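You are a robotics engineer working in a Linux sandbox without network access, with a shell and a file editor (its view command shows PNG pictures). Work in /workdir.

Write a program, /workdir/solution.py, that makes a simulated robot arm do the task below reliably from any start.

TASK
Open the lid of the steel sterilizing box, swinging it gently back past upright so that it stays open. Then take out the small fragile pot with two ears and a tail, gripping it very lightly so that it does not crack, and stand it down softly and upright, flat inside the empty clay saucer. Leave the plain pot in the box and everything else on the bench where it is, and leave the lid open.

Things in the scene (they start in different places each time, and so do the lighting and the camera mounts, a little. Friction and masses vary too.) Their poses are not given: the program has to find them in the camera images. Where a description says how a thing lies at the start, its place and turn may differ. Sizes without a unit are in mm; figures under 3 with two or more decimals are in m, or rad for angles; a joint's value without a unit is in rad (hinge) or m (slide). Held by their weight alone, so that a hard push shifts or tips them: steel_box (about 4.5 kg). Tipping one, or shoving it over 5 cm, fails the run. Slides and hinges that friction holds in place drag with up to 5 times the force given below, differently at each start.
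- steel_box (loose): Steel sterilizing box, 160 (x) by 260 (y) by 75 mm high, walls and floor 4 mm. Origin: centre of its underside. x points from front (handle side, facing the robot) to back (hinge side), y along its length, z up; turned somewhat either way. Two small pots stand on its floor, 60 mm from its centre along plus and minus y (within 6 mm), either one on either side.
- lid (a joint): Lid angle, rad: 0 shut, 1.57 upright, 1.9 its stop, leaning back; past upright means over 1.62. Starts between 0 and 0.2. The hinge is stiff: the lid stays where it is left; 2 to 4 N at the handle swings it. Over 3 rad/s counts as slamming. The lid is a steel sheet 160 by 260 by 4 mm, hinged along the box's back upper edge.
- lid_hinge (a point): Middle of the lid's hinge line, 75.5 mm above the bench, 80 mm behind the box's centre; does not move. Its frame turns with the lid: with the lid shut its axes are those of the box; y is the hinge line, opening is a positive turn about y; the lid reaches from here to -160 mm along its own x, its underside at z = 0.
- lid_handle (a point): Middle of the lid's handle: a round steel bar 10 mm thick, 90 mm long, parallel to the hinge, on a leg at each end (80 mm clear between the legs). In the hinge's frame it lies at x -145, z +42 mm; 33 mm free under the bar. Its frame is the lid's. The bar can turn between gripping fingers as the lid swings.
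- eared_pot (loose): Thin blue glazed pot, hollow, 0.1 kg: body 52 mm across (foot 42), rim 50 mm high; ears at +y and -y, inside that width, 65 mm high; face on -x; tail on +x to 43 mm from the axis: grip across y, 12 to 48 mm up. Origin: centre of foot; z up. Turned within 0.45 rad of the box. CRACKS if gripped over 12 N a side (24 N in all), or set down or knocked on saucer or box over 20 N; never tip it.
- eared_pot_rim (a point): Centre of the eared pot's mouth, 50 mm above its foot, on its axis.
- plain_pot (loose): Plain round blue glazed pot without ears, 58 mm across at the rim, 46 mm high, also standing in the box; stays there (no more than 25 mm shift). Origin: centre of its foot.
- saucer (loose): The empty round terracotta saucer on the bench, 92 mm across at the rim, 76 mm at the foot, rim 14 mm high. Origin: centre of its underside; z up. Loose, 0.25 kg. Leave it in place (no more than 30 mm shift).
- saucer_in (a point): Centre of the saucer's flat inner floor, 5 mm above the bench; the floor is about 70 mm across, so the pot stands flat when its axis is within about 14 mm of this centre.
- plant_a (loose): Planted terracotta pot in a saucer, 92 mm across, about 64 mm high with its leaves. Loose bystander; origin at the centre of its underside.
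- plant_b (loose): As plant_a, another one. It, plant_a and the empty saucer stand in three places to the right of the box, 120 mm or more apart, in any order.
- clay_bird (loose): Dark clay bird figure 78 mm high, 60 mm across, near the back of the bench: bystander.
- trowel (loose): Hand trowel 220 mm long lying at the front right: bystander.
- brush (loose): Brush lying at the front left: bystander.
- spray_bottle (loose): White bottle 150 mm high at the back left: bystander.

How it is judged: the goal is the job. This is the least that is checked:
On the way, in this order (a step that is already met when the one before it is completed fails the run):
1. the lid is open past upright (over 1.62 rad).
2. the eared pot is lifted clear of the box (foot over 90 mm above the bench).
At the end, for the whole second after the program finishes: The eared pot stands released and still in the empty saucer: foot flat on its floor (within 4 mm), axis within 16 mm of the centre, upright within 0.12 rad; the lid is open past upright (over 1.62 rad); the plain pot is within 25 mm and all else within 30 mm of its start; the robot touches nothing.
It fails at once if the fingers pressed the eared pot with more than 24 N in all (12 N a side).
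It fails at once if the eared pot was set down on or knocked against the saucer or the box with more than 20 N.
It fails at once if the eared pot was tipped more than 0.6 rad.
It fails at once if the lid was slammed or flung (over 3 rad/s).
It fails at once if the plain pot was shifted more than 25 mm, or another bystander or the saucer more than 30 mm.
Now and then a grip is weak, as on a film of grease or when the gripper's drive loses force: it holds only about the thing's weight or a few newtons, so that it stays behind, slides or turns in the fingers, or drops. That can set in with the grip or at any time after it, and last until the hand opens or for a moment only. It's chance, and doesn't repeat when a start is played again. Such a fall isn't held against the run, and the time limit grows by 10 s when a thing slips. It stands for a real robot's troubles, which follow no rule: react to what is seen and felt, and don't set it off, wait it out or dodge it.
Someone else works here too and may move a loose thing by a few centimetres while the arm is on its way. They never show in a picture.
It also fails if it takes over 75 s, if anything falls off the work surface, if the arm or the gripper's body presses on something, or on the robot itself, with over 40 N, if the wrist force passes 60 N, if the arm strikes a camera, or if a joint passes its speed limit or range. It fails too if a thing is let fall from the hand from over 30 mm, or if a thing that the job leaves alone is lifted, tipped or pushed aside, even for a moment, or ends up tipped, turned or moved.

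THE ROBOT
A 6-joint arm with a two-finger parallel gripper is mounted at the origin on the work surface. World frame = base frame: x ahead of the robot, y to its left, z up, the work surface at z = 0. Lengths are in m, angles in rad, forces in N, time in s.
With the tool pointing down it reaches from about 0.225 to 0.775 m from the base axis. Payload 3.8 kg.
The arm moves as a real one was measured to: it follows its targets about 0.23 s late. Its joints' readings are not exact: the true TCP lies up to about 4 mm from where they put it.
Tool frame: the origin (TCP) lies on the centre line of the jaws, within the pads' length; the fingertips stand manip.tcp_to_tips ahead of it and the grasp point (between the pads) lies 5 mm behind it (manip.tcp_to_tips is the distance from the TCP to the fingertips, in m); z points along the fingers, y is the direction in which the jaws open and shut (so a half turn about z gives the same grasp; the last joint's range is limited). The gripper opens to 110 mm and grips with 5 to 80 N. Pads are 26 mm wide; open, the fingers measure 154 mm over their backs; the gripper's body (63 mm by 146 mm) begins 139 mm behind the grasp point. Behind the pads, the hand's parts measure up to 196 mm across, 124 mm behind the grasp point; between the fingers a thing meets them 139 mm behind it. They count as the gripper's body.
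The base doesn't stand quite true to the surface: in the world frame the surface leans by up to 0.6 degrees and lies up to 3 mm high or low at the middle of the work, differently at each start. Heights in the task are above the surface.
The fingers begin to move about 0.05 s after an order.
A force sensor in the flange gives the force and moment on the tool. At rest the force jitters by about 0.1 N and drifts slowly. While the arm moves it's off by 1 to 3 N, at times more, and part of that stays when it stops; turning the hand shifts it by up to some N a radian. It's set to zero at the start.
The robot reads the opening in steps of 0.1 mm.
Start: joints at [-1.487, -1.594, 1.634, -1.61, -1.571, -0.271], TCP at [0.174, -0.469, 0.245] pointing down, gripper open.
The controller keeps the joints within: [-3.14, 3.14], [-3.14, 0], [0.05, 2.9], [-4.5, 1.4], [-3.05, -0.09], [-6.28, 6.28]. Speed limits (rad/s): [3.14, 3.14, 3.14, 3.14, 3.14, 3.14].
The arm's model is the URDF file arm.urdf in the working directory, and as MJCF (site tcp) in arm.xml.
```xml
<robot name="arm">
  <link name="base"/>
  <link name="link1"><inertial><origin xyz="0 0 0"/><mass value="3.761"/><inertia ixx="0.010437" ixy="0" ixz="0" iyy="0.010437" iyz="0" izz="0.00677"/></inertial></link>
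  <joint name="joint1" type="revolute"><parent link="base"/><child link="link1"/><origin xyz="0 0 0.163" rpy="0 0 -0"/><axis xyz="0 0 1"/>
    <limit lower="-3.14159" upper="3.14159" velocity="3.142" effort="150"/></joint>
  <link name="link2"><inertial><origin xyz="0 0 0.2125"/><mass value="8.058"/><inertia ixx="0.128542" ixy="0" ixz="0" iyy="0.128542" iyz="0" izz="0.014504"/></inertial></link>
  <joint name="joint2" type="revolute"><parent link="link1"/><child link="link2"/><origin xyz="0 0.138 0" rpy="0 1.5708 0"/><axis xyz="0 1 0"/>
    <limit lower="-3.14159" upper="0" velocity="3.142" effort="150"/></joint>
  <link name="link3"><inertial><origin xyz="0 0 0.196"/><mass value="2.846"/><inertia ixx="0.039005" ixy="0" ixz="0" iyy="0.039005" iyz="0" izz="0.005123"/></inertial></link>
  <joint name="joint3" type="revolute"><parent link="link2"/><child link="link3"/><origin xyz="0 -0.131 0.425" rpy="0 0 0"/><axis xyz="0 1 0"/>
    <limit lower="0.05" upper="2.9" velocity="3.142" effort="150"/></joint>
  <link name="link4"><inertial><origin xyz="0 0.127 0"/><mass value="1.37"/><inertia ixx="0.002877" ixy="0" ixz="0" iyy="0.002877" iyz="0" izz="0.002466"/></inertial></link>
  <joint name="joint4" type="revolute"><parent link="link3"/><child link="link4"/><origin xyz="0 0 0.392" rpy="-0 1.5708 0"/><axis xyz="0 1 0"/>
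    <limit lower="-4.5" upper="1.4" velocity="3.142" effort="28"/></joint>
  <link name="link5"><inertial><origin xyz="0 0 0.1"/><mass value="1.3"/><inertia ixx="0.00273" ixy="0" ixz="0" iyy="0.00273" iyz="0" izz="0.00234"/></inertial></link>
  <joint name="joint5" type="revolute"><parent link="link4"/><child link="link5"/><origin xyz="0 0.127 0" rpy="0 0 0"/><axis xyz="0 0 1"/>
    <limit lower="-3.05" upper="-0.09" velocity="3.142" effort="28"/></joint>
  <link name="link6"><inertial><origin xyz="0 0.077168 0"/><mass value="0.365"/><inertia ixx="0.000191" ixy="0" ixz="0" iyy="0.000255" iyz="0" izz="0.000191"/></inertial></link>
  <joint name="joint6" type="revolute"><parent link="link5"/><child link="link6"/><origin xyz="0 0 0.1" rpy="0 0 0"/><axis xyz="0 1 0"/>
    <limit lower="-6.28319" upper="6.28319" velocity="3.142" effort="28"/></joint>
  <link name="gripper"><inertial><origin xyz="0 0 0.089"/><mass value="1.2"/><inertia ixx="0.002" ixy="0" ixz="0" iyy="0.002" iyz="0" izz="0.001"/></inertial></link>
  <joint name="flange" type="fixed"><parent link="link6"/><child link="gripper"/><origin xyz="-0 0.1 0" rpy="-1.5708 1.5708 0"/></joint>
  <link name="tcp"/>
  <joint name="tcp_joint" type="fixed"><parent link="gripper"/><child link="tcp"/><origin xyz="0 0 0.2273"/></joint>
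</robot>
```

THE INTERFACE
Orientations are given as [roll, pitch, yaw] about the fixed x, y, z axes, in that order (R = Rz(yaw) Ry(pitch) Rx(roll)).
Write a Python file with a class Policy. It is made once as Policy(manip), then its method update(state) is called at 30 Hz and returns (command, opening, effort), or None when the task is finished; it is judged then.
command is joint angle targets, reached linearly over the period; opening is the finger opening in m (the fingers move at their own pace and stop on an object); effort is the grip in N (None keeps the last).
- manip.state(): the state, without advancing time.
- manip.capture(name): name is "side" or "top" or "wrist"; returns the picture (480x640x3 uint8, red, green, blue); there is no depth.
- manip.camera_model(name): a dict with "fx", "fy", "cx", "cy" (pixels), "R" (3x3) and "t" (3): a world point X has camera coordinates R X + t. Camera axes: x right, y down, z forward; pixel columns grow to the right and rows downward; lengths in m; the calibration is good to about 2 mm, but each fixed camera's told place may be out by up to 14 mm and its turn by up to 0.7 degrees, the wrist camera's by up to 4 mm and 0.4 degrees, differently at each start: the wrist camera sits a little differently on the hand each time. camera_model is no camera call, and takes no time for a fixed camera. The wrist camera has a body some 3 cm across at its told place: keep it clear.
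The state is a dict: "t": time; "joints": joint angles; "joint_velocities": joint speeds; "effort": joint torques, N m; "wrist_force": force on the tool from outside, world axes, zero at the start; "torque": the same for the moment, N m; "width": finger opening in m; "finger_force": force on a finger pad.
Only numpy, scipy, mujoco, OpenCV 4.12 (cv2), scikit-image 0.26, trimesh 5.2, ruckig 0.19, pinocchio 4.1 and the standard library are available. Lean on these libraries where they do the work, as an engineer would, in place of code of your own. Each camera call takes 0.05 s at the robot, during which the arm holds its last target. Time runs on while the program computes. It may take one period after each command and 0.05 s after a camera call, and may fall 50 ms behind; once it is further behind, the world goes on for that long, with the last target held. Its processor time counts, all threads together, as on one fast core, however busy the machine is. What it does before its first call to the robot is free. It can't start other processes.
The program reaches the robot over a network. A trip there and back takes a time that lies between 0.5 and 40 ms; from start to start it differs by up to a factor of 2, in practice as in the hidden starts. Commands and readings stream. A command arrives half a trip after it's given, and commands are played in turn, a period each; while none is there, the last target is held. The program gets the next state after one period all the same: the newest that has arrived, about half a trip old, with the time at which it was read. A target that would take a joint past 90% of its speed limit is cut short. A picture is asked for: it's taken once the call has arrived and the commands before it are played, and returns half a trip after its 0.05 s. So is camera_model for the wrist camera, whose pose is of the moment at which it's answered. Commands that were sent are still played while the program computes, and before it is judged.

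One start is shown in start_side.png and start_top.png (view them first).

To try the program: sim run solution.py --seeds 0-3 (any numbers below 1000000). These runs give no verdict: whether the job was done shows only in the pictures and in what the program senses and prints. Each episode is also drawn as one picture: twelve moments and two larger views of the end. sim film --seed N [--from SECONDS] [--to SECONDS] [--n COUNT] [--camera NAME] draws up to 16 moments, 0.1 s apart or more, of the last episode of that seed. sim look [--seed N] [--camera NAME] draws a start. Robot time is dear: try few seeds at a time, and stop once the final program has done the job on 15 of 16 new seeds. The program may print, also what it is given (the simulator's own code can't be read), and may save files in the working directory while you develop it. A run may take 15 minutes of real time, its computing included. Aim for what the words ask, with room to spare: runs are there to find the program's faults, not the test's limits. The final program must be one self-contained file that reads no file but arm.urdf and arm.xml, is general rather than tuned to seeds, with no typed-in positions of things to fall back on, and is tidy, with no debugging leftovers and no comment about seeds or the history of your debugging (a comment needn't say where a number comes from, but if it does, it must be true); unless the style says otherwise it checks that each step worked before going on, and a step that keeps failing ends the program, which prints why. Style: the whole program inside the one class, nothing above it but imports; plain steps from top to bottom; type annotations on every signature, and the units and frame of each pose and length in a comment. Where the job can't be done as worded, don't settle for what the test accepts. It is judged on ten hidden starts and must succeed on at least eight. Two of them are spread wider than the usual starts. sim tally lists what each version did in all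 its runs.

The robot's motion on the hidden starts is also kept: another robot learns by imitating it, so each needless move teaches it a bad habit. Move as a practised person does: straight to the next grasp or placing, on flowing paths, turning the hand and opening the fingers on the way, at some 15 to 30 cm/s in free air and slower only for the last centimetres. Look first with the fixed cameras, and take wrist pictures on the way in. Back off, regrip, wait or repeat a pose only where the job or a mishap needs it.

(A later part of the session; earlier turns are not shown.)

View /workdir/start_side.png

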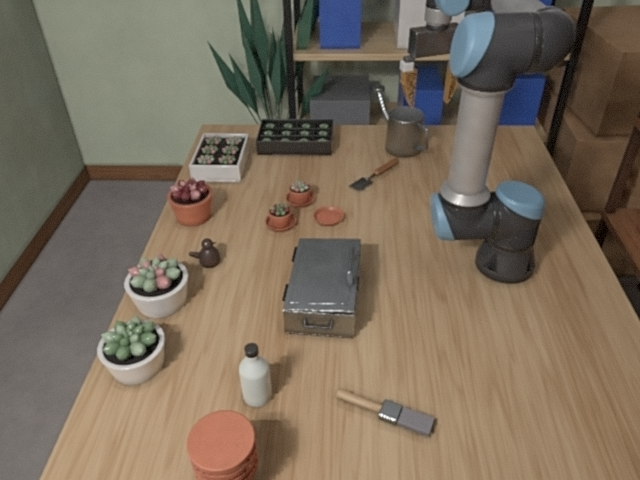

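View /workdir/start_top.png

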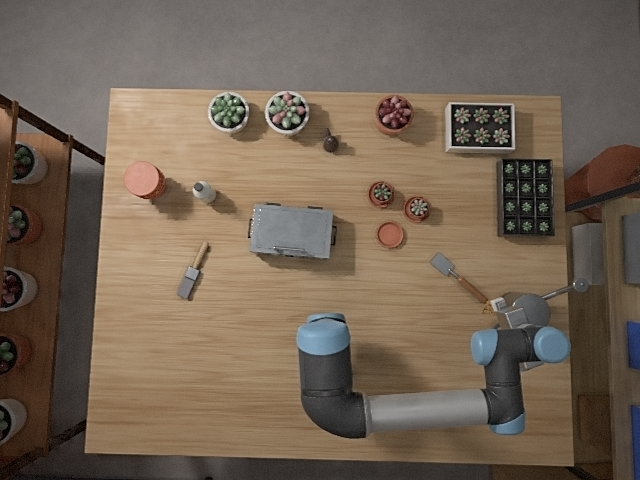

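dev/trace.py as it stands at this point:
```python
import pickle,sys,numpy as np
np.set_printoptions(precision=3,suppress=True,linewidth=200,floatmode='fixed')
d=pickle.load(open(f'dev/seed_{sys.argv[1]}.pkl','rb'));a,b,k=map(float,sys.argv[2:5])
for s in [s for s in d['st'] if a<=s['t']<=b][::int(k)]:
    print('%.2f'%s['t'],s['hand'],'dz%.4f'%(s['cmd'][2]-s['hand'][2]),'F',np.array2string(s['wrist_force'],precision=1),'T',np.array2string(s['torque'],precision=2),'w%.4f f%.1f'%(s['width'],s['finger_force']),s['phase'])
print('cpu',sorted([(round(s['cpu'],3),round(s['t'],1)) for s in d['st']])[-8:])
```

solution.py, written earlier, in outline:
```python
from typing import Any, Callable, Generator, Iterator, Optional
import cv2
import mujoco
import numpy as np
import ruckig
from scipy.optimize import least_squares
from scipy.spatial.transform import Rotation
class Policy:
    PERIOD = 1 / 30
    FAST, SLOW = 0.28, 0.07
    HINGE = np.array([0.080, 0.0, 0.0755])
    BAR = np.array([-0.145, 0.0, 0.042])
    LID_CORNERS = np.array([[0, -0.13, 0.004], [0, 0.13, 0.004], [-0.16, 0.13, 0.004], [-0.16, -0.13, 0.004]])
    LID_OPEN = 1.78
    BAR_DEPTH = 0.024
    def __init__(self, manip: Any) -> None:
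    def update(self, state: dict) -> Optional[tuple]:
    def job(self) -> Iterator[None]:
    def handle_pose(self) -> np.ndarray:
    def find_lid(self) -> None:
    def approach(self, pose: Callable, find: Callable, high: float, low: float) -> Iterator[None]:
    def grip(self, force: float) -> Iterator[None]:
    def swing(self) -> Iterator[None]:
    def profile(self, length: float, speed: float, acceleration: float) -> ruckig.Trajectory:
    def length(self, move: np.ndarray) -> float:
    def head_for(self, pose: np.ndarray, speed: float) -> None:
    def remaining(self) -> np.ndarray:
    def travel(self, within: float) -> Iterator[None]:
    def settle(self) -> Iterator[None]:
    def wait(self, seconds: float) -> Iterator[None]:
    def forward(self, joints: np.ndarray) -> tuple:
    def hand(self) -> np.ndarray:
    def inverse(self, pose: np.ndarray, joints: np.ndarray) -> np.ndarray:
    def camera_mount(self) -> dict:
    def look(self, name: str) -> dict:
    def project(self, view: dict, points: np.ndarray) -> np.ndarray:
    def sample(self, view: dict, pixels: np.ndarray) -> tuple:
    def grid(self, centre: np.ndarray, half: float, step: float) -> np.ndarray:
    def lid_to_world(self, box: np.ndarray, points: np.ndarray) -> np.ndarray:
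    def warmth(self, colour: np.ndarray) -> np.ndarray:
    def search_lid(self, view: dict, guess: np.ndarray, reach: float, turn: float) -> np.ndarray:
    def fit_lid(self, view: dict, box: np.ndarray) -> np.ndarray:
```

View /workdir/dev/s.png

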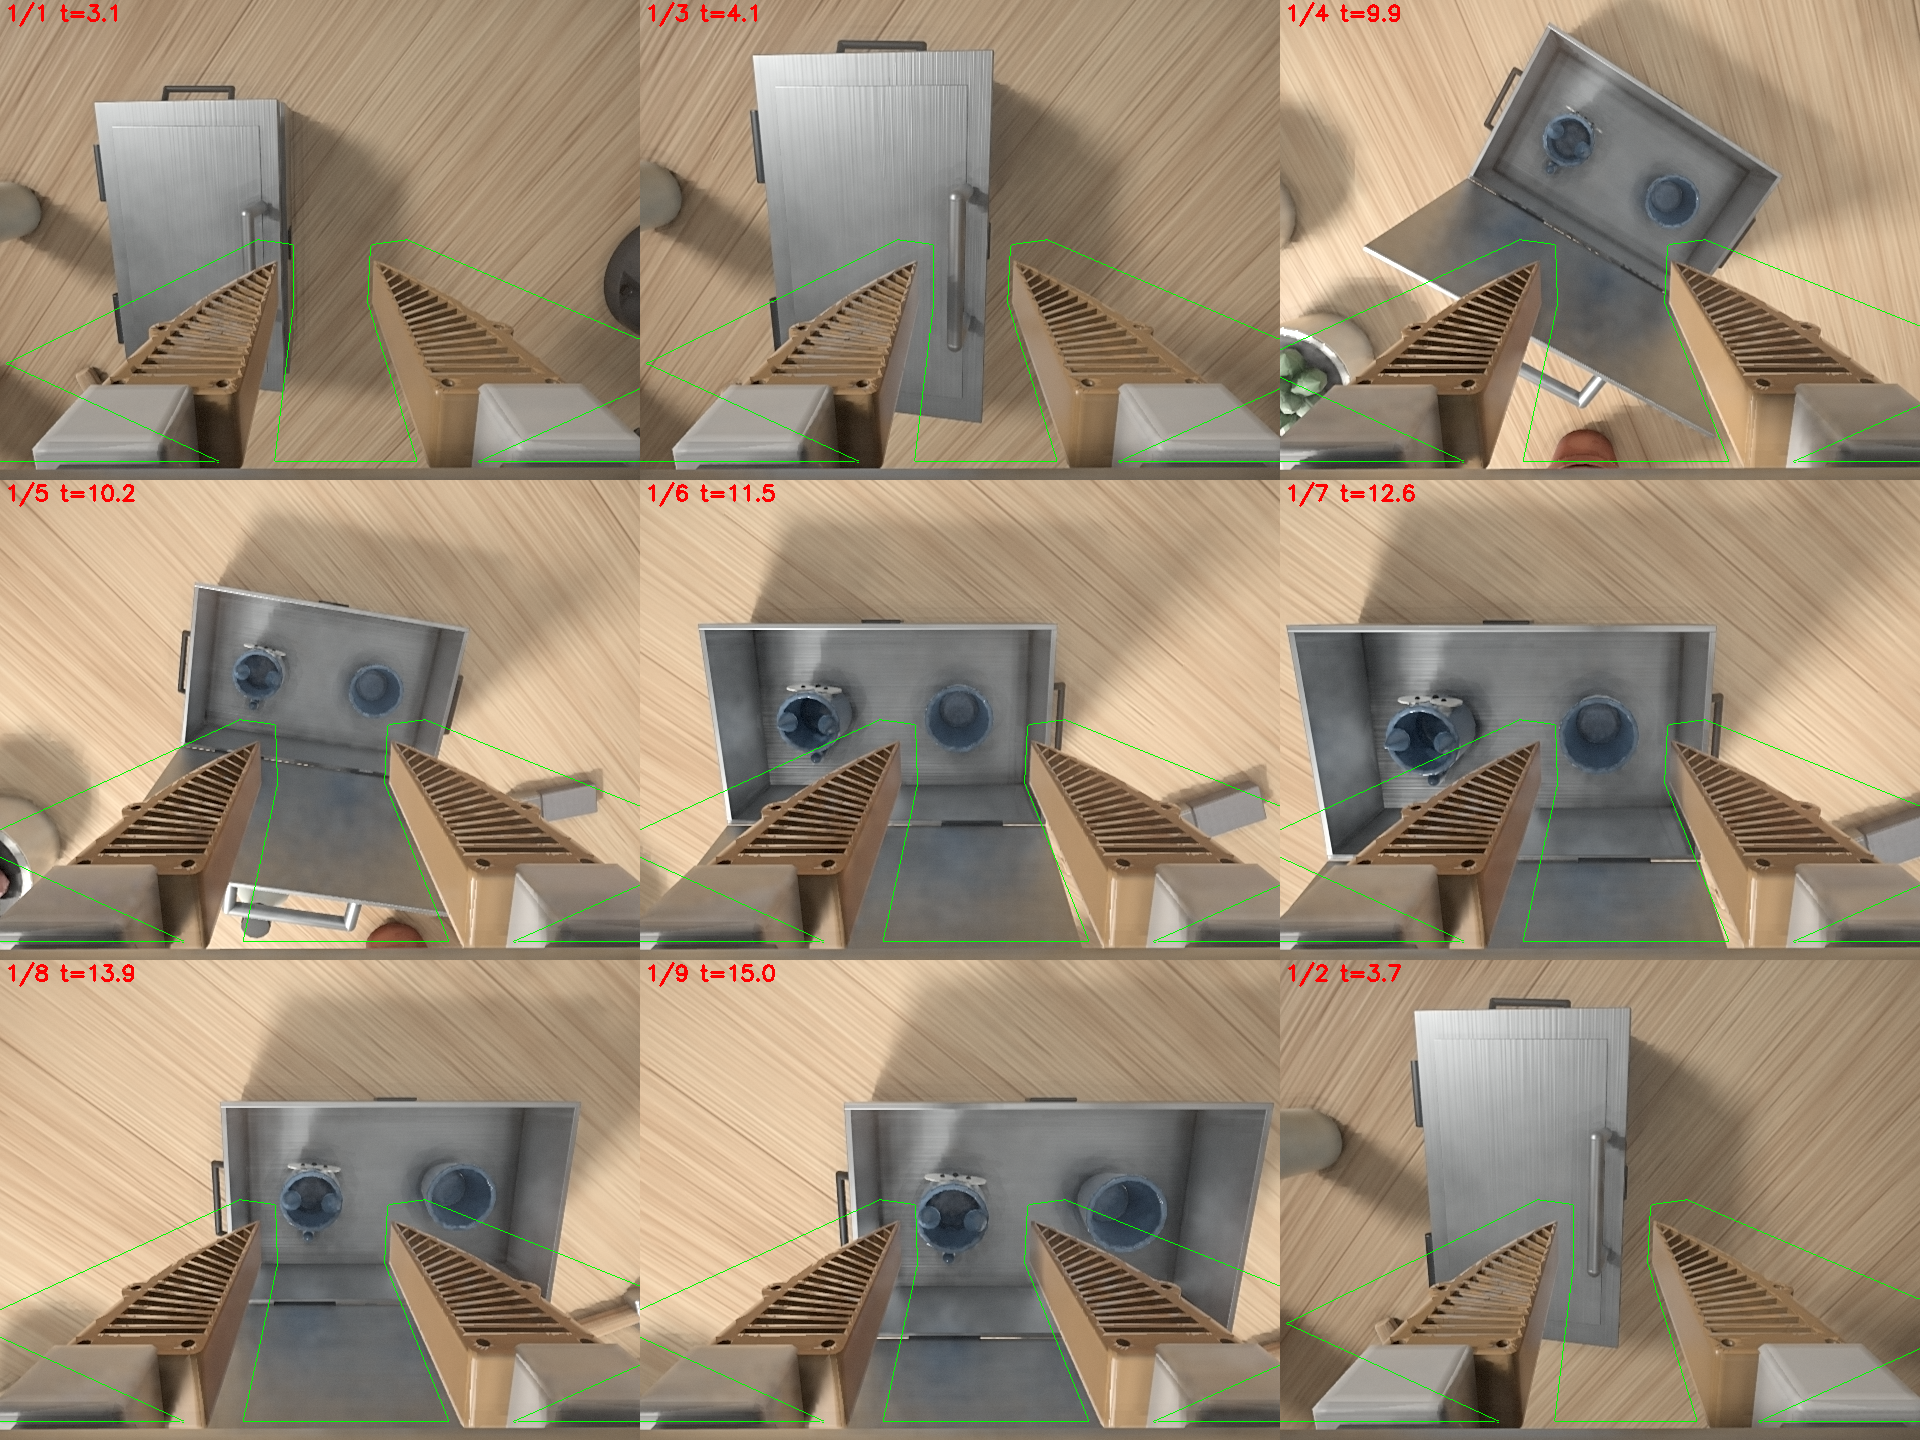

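```bash
cd /workdir; cat > dev/off.py <<'E'
import sys,pickle,numpy as np,cv2,mujoco
sys.path.insert(0,'/workdir');import solution
np.set_printoptions(precision=4,suppress=True,linewidth=200)
def load(s):
    d=pickle.load(open(f'/workdir/dev/seed_{s}.pkl','rb'))
    for v in d['views']: v['image']=v['image'].astype(np.float32);v['seen']=v['seen'].astype(np.float32)
    class M:
        tcp_to_tips=.014
        def state(s):return d['st'][0]
    p=solution.Policy(M());p.mount=d['mount'];return p,d
E
cat > dev/a.py <<'E'
from off import *
o=[];o2=[]
for s in (1,2):
    p,d=load(s);V=d['views'][-7:-1];b=V[0]['vars']['box'];print(b)
    for side in(1,-1):
      r=[]
      for v in V:
        G=p.grid(np.array([0,side*.06,.054]),.06,.0004)@solution.Rotation.from_euler('z',b[3]).as_matrix().T+b[:3]
        c,_=p.sample(v,p.project(v,G));c=np.clip(c[:,:,::-1]*1.4,0,255).astype(np.uint8)
        r.append(c)
      o.append(np.hstack(r))
cv2.imwrite('dev/s.png',np.vstack(o))
E
python dev/a.py; python dev/trace.py 2 4.6 8.2 4
```

View /workdir/dev/s.png

View /workdir/pics/film_7_2.png

```text
[0.4406 0.2779 0.0022 0.6728 1.78  ]
[ 0.6048  0.2083  0.0005 -0.2822  1.78  ]
4.60 [0.549 0.225 0.139 1.288 0.000] dz-0.0136 F [-0.4 -1.1  0.3] T [ 0.03 -0.02 -0.01] w0.0550 f0.0 settle/travel
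4.73 [0.548 0.225 0.131 1.288 0.000] dz-0.0059 F [ 0.1 -0.8  0.5] T [ 0.02 -0.02 -0.01] w0.0550 f0.0 settle
4.87 [0.548 0.225 0.127 1.289 0.000] dz-0.0020 F [-0.4 -0.9 -0.1] T [ 0.03 -0.02 -0.02] w0.0550 f0.0 settle
5.00 [0.548 0.225 0.126 1.289 0.000] dz-0.0006 F [-0.6 -0.7 -0.3] T [ 0.02 -0.02 -0.02] w0.0544 f0.0 grip
5.13 [0.548 0.225 0.126 1.289 0.000] dz-0.0002 F [-0.6 -1.0 -0.0] T [ 0.03 -0.03 -0.02] w0.0137 f0.0 grip
5.27 [0.548 0.225 0.125 1.289 0.000] dz-0.0001 F [-3.3 -1.0  2.5] T [ 0.05  0.93 -0.00] w0.0067 f30.0 swing
5.40 [0.548 0.225 0.125 1.289 0.000] dz0.0016 F [-3.6 -0.9  2.8] T [0.04 0.94 0.00] w0.0067 f30.0 swing
5.53 [0.548 0.225 0.126 1.289 0.001] dz0.0076 F [-2.4  0.1 -5.5] T [ 0.29  0.44 -0.00] w0.0067 f30.0 swing
5.67 [0.549 0.224 0.128 1.289 0.003] dz0.0161 F [-2.2  0.0 -9.3] T [ 0.45  0.48 -0.00] w0.0067 f30.0 swing
5.80 [0.552 0.223 0.134 1.289 0.004] dz0.0240 F [-6.4 -0.1 -7.7] T [ 0.35  1.78 -0.01] w0.0067 f30.0 swing
5.93 [0.558 0.222 0.145 1.289 0.005] dz0.0285 F [-11.6  -1.1  -5.9] T [ 0.29  3.25 -0.01] w0.0067 f30.0 swing
6.07 [0.568 0.219 0.159 1.289 0.004] dz0.0281 F [-11.3   0.2  -4.1] T [ 0.37  3.12 -0.02] w0.0067 f30.0 swing
6.20 [0.580 0.216 0.173 1.289 0.004] dz0.0252 F [-10.7   0.2  -3.2] T [ 0.29  3.48 -0.04] w0.0067 f30.0 swing
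6.33 [0.595 0.211 0.186 1.289 0.004] dz0.0211 F [-11.7   0.2  -2.1] T [ 0.30  3.60 -0.05] w0.0067 f30.0 swing
6.47 [0.611 0.207 0.197 1.289 0.003] dz0.0162 F [-10.7   0.6  -1.0] T [ 0.31  3.28 -0.05] w0.0067 f30.0 swing
6.60 [0.628 0.202 0.206 1.289 0.003] dz0.0111 F [-13.3  -1.2   2.1] T [ 0.29  3.78 -0.05] w0.0067 f30.0 swing
6.73 [0.646 0.197 0.212 1.289 0.002] dz0.0055 F [-11.9  -0.3   6.2] T [ 0.19  3.98 -0.05] w0.0067 f30.0 swing
6.87 [0.666 0.191 0.216 1.289 0.001] dz-0.0000 F [-11.7  -2.1  10.0] T [-0.40  3.73 -0.05] w0.0067 f30.0 swing
7.00 [0.685 0.185 0.218 1.289 0.000] dz-0.0054 F [-10.2  -4.2   9.5] T [-0.90  3.29 -0.07] w0.0067 f30.0 swing
7.13 [ 0.704  0.179  0.216  1.288 -0.000] dz-0.0090 F [-8.4 -5.1 10.9] T [-1.29  2.87 -0.06] w0.0067 f30.0 swing
7.27 [ 0.722  0.174  0.213  1.288 -0.001] dz-0.0094 F [-8.1 -6.2 11.3] T [-1.45  2.43 -0.07] w0.0067 f30.0 swing
7.40 [ 0.735  0.170  0.208  1.288 -0.001] dz-0.0071 F [-7.7 -5.7  8.7] T [-1.44  2.24 -0.07] w0.0067 f30.0 swing
7.53 [ 0.744  0.167  0.205  1.288 -0.001] dz-0.0038 F [-6.4 -6.4  8.4] T [-1.46  2.07 -0.07] w0.0067 f30.0 swing
7.67 [ 0.748  0.166  0.203  1.288 -0.000] dz-0.0017 F [-6.6 -5.0  7.6] T [-1.24  2.02 -0.06] w0.0067 f30.0 swing
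7.80 [ 0.750  0.166  0.202  1.288 -0.000] dz-0.0009 F [-7.4 -4.7  6.7] T [-1.14  2.15 -0.06] w0.0067 f30.0 swing
7.93 [ 0.750  0.165  0.202  1.288 -0.000] dz-0.0007 F [-7.3 -4.5  3.6] T [-0.93  1.97 -0.05] w0.0073 f15.2 wait
8.07 [ 0.751  0.166  0.201  1.289 -0.000] dz-0.0000 F [-0.7 -0.6  0.2] T [ 0.02 -0.02 -0.02] w0.0209 f0.0 travel
8.20 [ 0.751  0.166  0.201  1.289 -0.000] dz0.0042 F [-0.2 -0.9  0.4] T [-0.00 -0.11 -0.02] w0.0219 f0.1 travel
cpu [(0.003, 13.6), (0.004, 9.6), (0.004, 11.2), (0.005, 12.2), (0.007, 14.6), (0.018, 3.7), (0.026, 3.1), (0.033, 0.0)]
```

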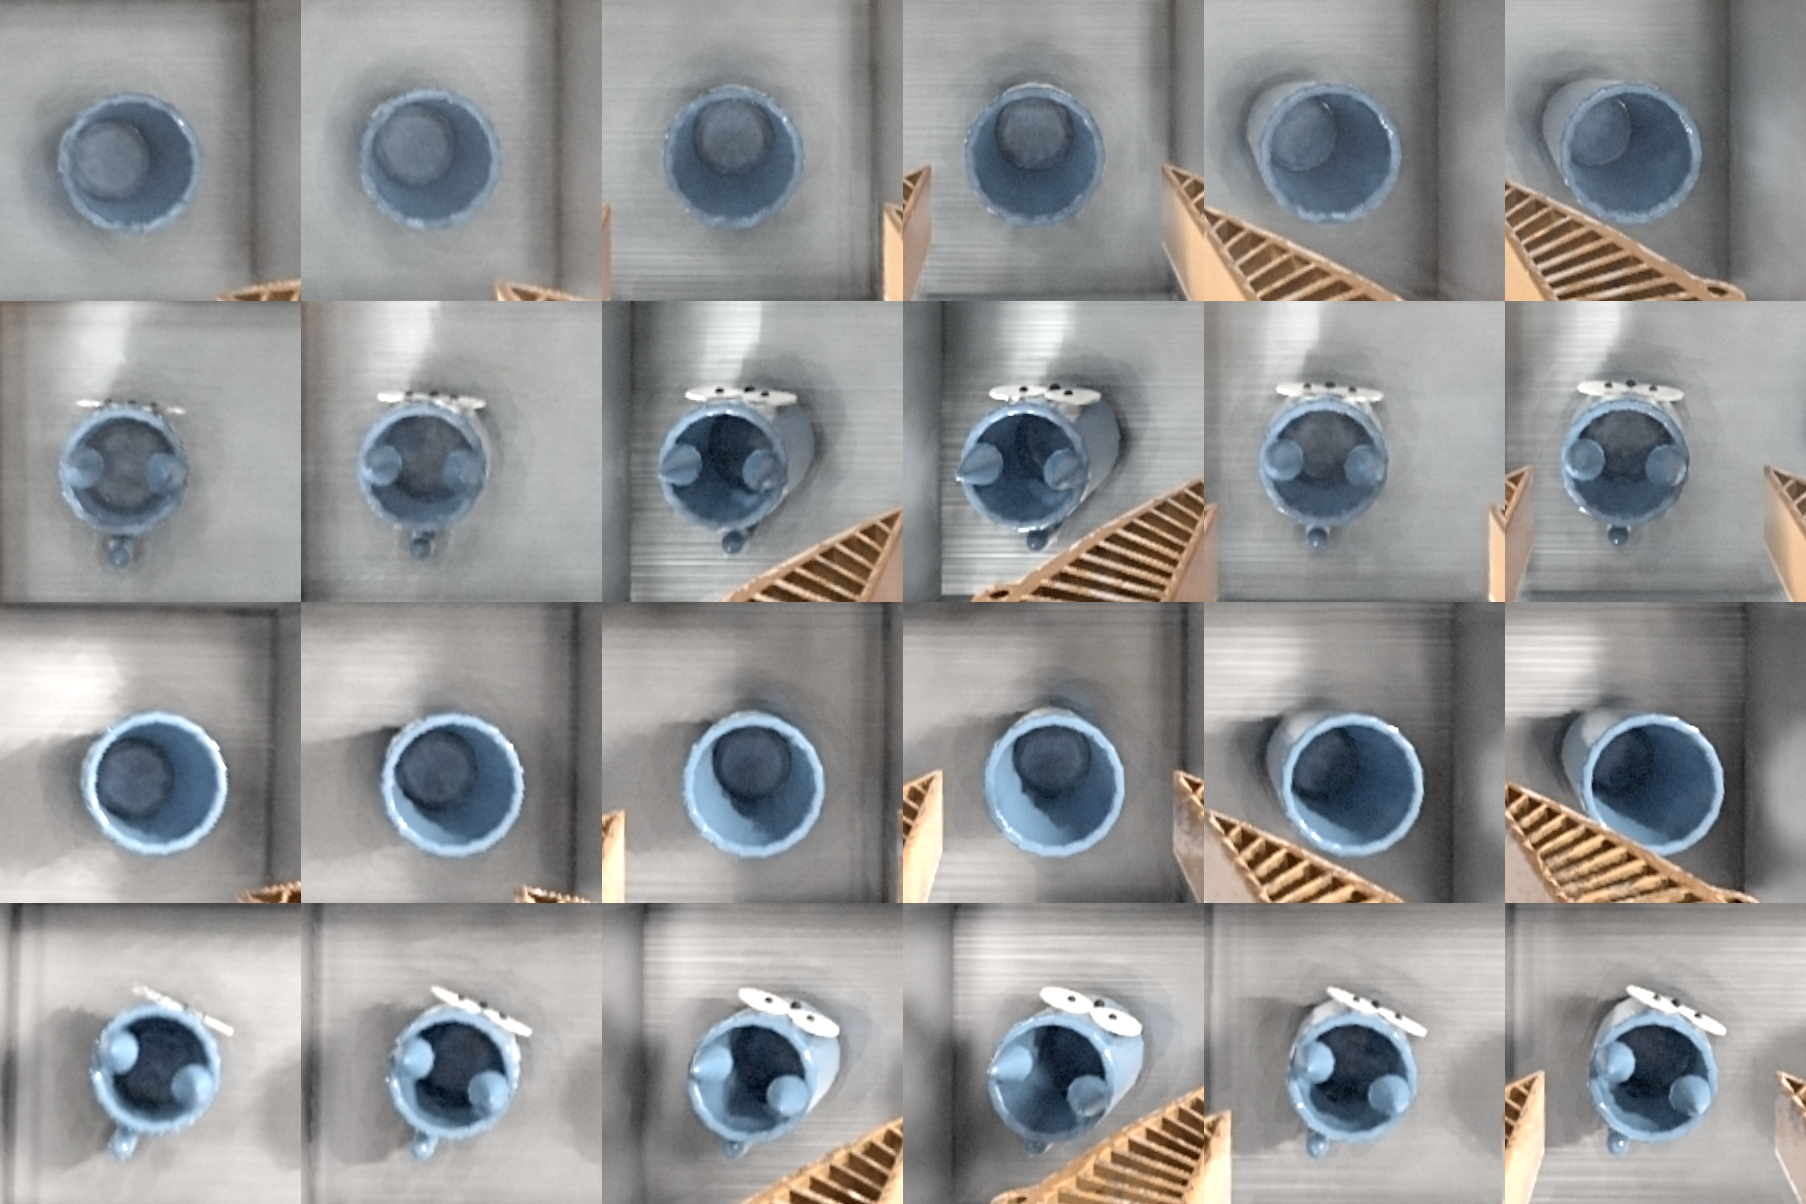

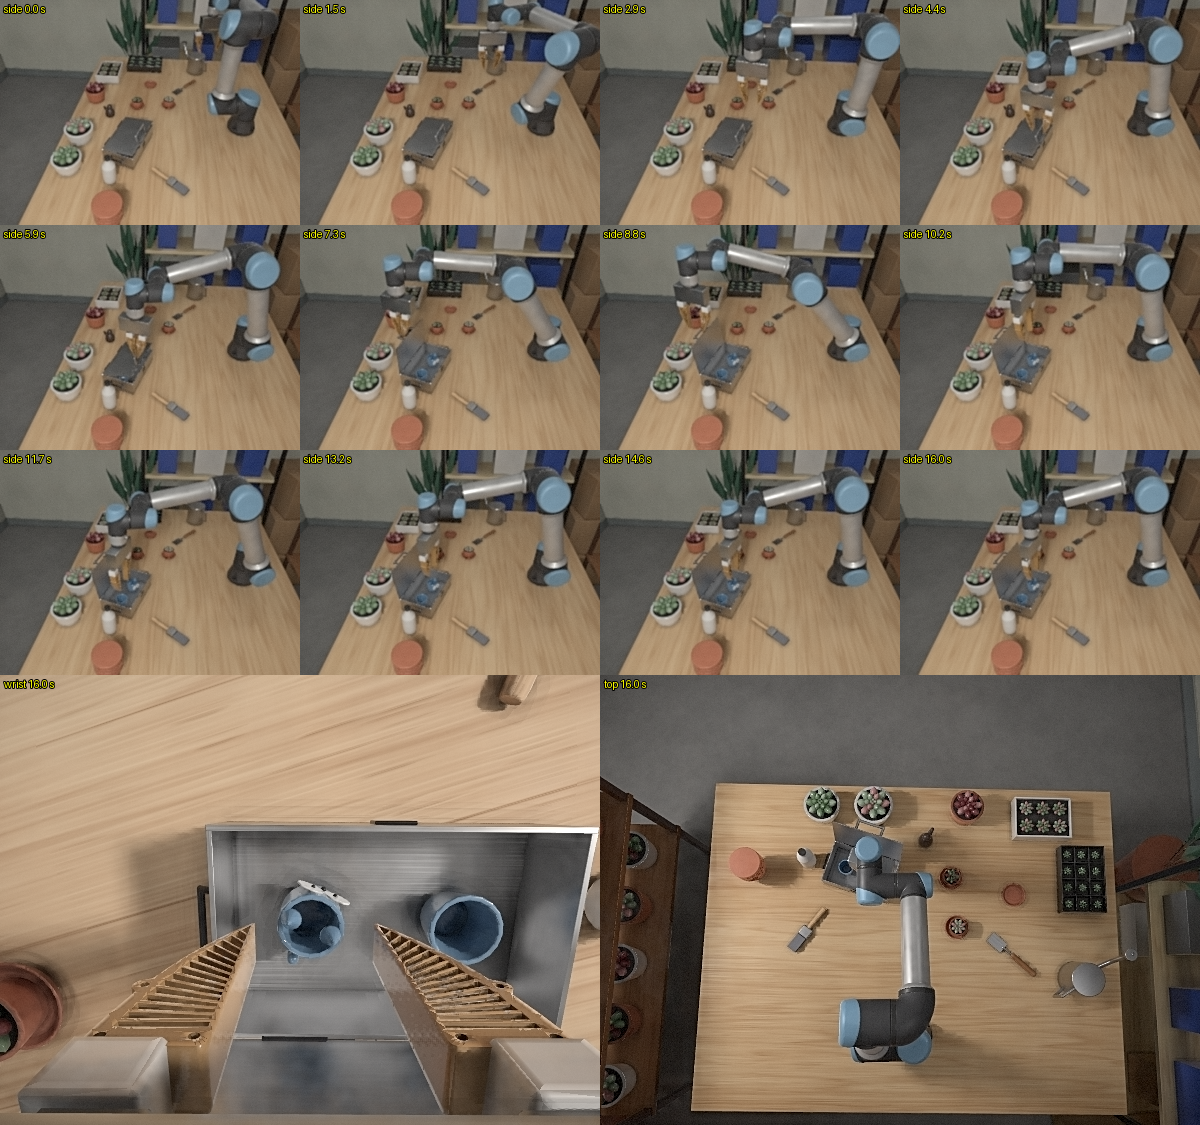

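```bash
cd /workdir; python dev/trace.py 2 7.85 9.0 1; cat > dev/a.py <<'E'
from off import *
p,d=load(1)
R=[]
for s in range(40):
    g=cv2.imread(f'dev/look/wrist_{s}.png').astype(np.float32).sum(2)
    r=[]
    for side in(1,-1):
        u,v=p.project(p.mount,np.array([-.013,side*.0553,.014])).round().astype(int)
        # dark wedge template
        y,x=np.mgrid[-10:25,-34:35];o=-side*x
        ins=(y>0.42*o)&(y<1.0*o);out=(y<0.42*o-1)&(y>0.42*o-6)&(o>-4)|((o<-1)&(o>-6)&(y>-5)&(y<8))
        k=(out/out.sum()-ins/ins.sum()).astype(np.float32)
        S=cv2.filter2D(np.log(g+10),-1,k,anchor=(34,10))[v-16:v+17,u-16:u+17];i=np.unravel_index(S.argmax(),S.shape);r+=[i[1]-16+u,i[0]-16+v,S.max()]
    R.append(r)
R=np.array(R);print(R[:12],R.mean(0),R.std(0),np.std(R[:,3]-R[:,0]),np.std(R[:,4]-R[:,1]),p.project(p.mount,np.array([[-.013,.0553,.014],[-.013,-.0553,.014]])))
E
python dev/a.py
```

```text
7.87 [ 0.750  0.166  0.202  1.288 -0.000] dz-0.0008 F [-7.4 -4.5  6.8] T [-1.12  2.11 -0.05] w0.0067 f30.0 wait
7.90 [ 0.750  0.165  0.202  1.288 -0.000] dz-0.0007 F [-7.8 -4.7  6.2] T [-1.12  2.16 -0.05] w0.0067 f30.0 wait
7.93 [ 0.750  0.165  0.202  1.288 -0.000] dz-0.0007 F [-7.3 -4.5  3.6] T [-0.93  1.97 -0.05] w0.0073 f15.2 wait
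7.97 [ 0.751  0.166  0.202  1.288 -0.000] dz-0.0005 F [-0.5 -1.0  0.1] T [ 0.06 -0.06 -0.02] w0.0132 f0.0 wait
8.00 [ 0.751  0.166  0.201  1.288 -0.000] dz-0.0003 F [-0.4 -1.1 -0.0] T [ 0.04 -0.05 -0.02] w0.0176 f0.0 wait
8.03 [ 0.751  0.166  0.201  1.289 -0.000] dz-0.0001 F [-0.7 -0.9  0.3] T [ 0.03 -0.02 -0.02] w0.0198 f0.0 wait
8.07 [ 0.751  0.166  0.201  1.289 -0.000] dz-0.0000 F [-0.7 -0.6  0.2] T [ 0.02 -0.02 -0.02] w0.0209 f0.0 travel
8.10 [0.751 0.166 0.201 1.289 0.000] dz0.0002 F [-0.6 -1.2  0.5] T [ 0.02 -0.03 -0.02] w0.0215 f0.0 travel
8.13 [ 0.751  0.166  0.201  1.289 -0.000] dz0.0009 F [-0.7 -1.0  0.2] T [ 0.00 -0.07 -0.02] w0.0217 f0.1 travel
8.17 [ 0.751  0.166  0.201  1.289 -0.000] dz0.0022 F [-0.3 -1.2  0.1] T [-0.00 -0.10 -0.02] w0.0219 f0.1 travel
8.20 [ 0.751  0.166  0.201  1.289 -0.000] dz0.0042 F [-0.2 -0.9  0.4] T [-0.00 -0.11 -0.02] w0.0219 f0.1 travel
8.23 [ 0.751  0.166  0.201  1.289 -0.000] dz0.0070 F [-0.6 -0.9  0.2] T [-0.01 -0.11 -0.02] w0.0219 f0.1 travel
8.27 [0.751 0.166 0.201 1.289 0.000] dz0.0104 F [-0.9 -0.7 -0.2] T [-0.00 -0.08 -0.02] w0.0219 f0.1 travel
8.30 [0.751 0.166 0.202 1.289 0.000] dz0.0144 F [-0.8 -0.5 -0.2] T [ 0.02 -0.03 -0.01] w0.0220 f0.0 travel
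8.33 [0.751 0.166 0.202 1.289 0.000] dz0.0188 F [-0.8 -1.1 -0.8] T [ 0.02 -0.02 -0.02] w0.0220 f0.0 travel
8.37 [0.751 0.166 0.203 1.289 0.000] dz0.0232 F [-1.0 -0.8 -0.6] T [ 0.02 -0.02 -0.02] w0.0220 f0.0 travel
8.40 [0.751 0.166 0.205 1.289 0.001] dz0.0275 F [-0.3 -0.8 -0.9] T [ 0.03 -0.02 -0.01] w0.0220 f0.0 travel
8.43 [0.751 0.166 0.207 1.289 0.001] dz0.0312 F [-0.2 -1.4 -1.2] T [ 0.03 -0.01 -0.01] w0.0220 f0.0 travel
8.47 [0.751 0.166 0.210 1.289 0.001] dz0.0341 F [ 0.2 -1.6 -1.0] T [ 0.02 -0.01 -0.02] w0.0220 f0.0 travel
8.50 [0.751 0.166 0.213 1.289 0.001] dz0.0361 F [-0.4 -1.7 -1.4] T [ 0.02 -0.02 -0.02] w0.0220 f0.0 travel
8.53 [0.751 0.166 0.217 1.289 0.001] dz0.0371 F [-0.3 -0.5 -0.6] T [ 0.03 -0.02 -0.02] w0.0220 f0.0 travel
8.57 [0.751 0.166 0.221 1.289 0.001] dz0.0368 F [-0.4 -1.3 -1.2] T [ 0.03 -0.01 -0.01] w0.0220 f0.0 travel
8.60 [0.751 0.166 0.225 1.289 0.001] dz0.0354 F [ 0.0 -1.2 -1.1] T [ 0.02 -0.02 -0.01] w0.0220 f0.0 travel
8.63 [0.751 0.166 0.230 1.289 0.000] dz0.0330 F [-0.2 -1.7 -0.6] T [ 0.03 -0.02 -0.02] w0.0225 f0.0 travel
8.67 [0.751 0.166 0.235 1.289 0.000] dz0.0298 F [-0.2 -0.6 -0.1] T [ 0.02 -0.03 -0.02] w0.0289 f0.0 travel
8.70 [ 0.752  0.166  0.240  1.288 -0.000] dz0.0259 F [-0.4 -1.2 -0.2] T [ 0.03 -0.03 -0.01] w0.0390 f0.0 travel
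8.73 [ 0.752  0.166  0.244  1.288 -0.000] dz0.0218 F [ 0.6 -1.2 -1.1] T [ 0.02 -0.03 -0.02] w0.0512 f0.0 travel
8.77 [ 0.751  0.166  0.248  1.287 -0.000] dz0.0178 F [-0.7 -1.2 -0.2] T [ 0.02 -0.06 -0.02] w0.0628 f0.0 travel
8.80 [ 0.751  0.166  0.252  1.284 -0.001] dz0.0141 F [-0.0 -1.4  1.1] T [ 0.02 -0.07 -0.02] w0.0689 f0.0 travel
8.83 [ 0.751  0.166  0.255  1.279 -0.001] dz0.0109 F [-0.6 -1.6  1.2] T [-0.01 -0.09 -0.01] w0.0720 f0.0 travel
8.87 [ 0.750  0.166  0.257  1.271 -0.001] dz0.0083 F [-0.2 -0.9  1.2] T [ 0.00 -0.09 -0.01] w0.0735 f0.0 travel
8.90 [ 0.749  0.167  0.259  1.261 -0.001] dz0.0062 F [ 0.3 -0.9  0.2] T [ 0.00 -0.09 -0.01] w0.0742 f0.0 travel
8.93 [ 0.748  0.167  0.261  1.246 -0.000] dz0.0045 F [-0.0 -0.7 -0.2] T [-0.01 -0.09 -0.00] w0.0746 f0.0 travel
8.97 [ 0.746  0.167  0.262  1.228 -0.000] dz0.0031 F [-0.4 -1.3 -0.2] T [-0.01 -0.10 -0.01] w0.0748 f0.0 travel
9.00 [ 0.744  0.168  0.263  1.206 -0.000] dz0.0020 F [-1.0 -1.3  0.2] T [-0.01 -0.12 -0.01] w0.0749 f0.0 travel
cpu [(0.003, 13.6), (0.004, 9.6), (0.004, 11.2), (0.005, 12.2), (0.007, 14.6), (0.018, 3.7), (0.026, 3.1), (0.033, 0.0)]
[[233.     263.       1.1018 432.     262.       1.0144]
 [227.     261.       1.1947 423.     260.       0.7401]
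 [234.     262.       1.1176 430.     263.       1.0262]
 [231.     259.       1.3732 437.     261.       1.0342]
 [233.     255.       0.9795 429.     255.       0.6574]
 [234.     252.       1.2849 431.     252.       1.1365]
 [233.     260.       1.0101 433.     259.       1.2051]
 [230.     260.       1.1444 428.     258.       1.1415]
 [229.     260.       1.2391 427.     260.       1.1688]
 [236.     257.       0.7738 433.     257.       0.7698]
 [228.     261.       1.2152 423.     260.       1.015 ]
 [236.     262.       1.316  430.     262.       1.2376]] [231.625 258.575   1.093 429.5   258.375   1.013] [3.0797 3.5206 0.1658 3.4278 3.284  0.164 ] 2.5018742974018497 1.1874342087037917 [[235.3107 255.5832]
 [429.1428 255.7126]]
```

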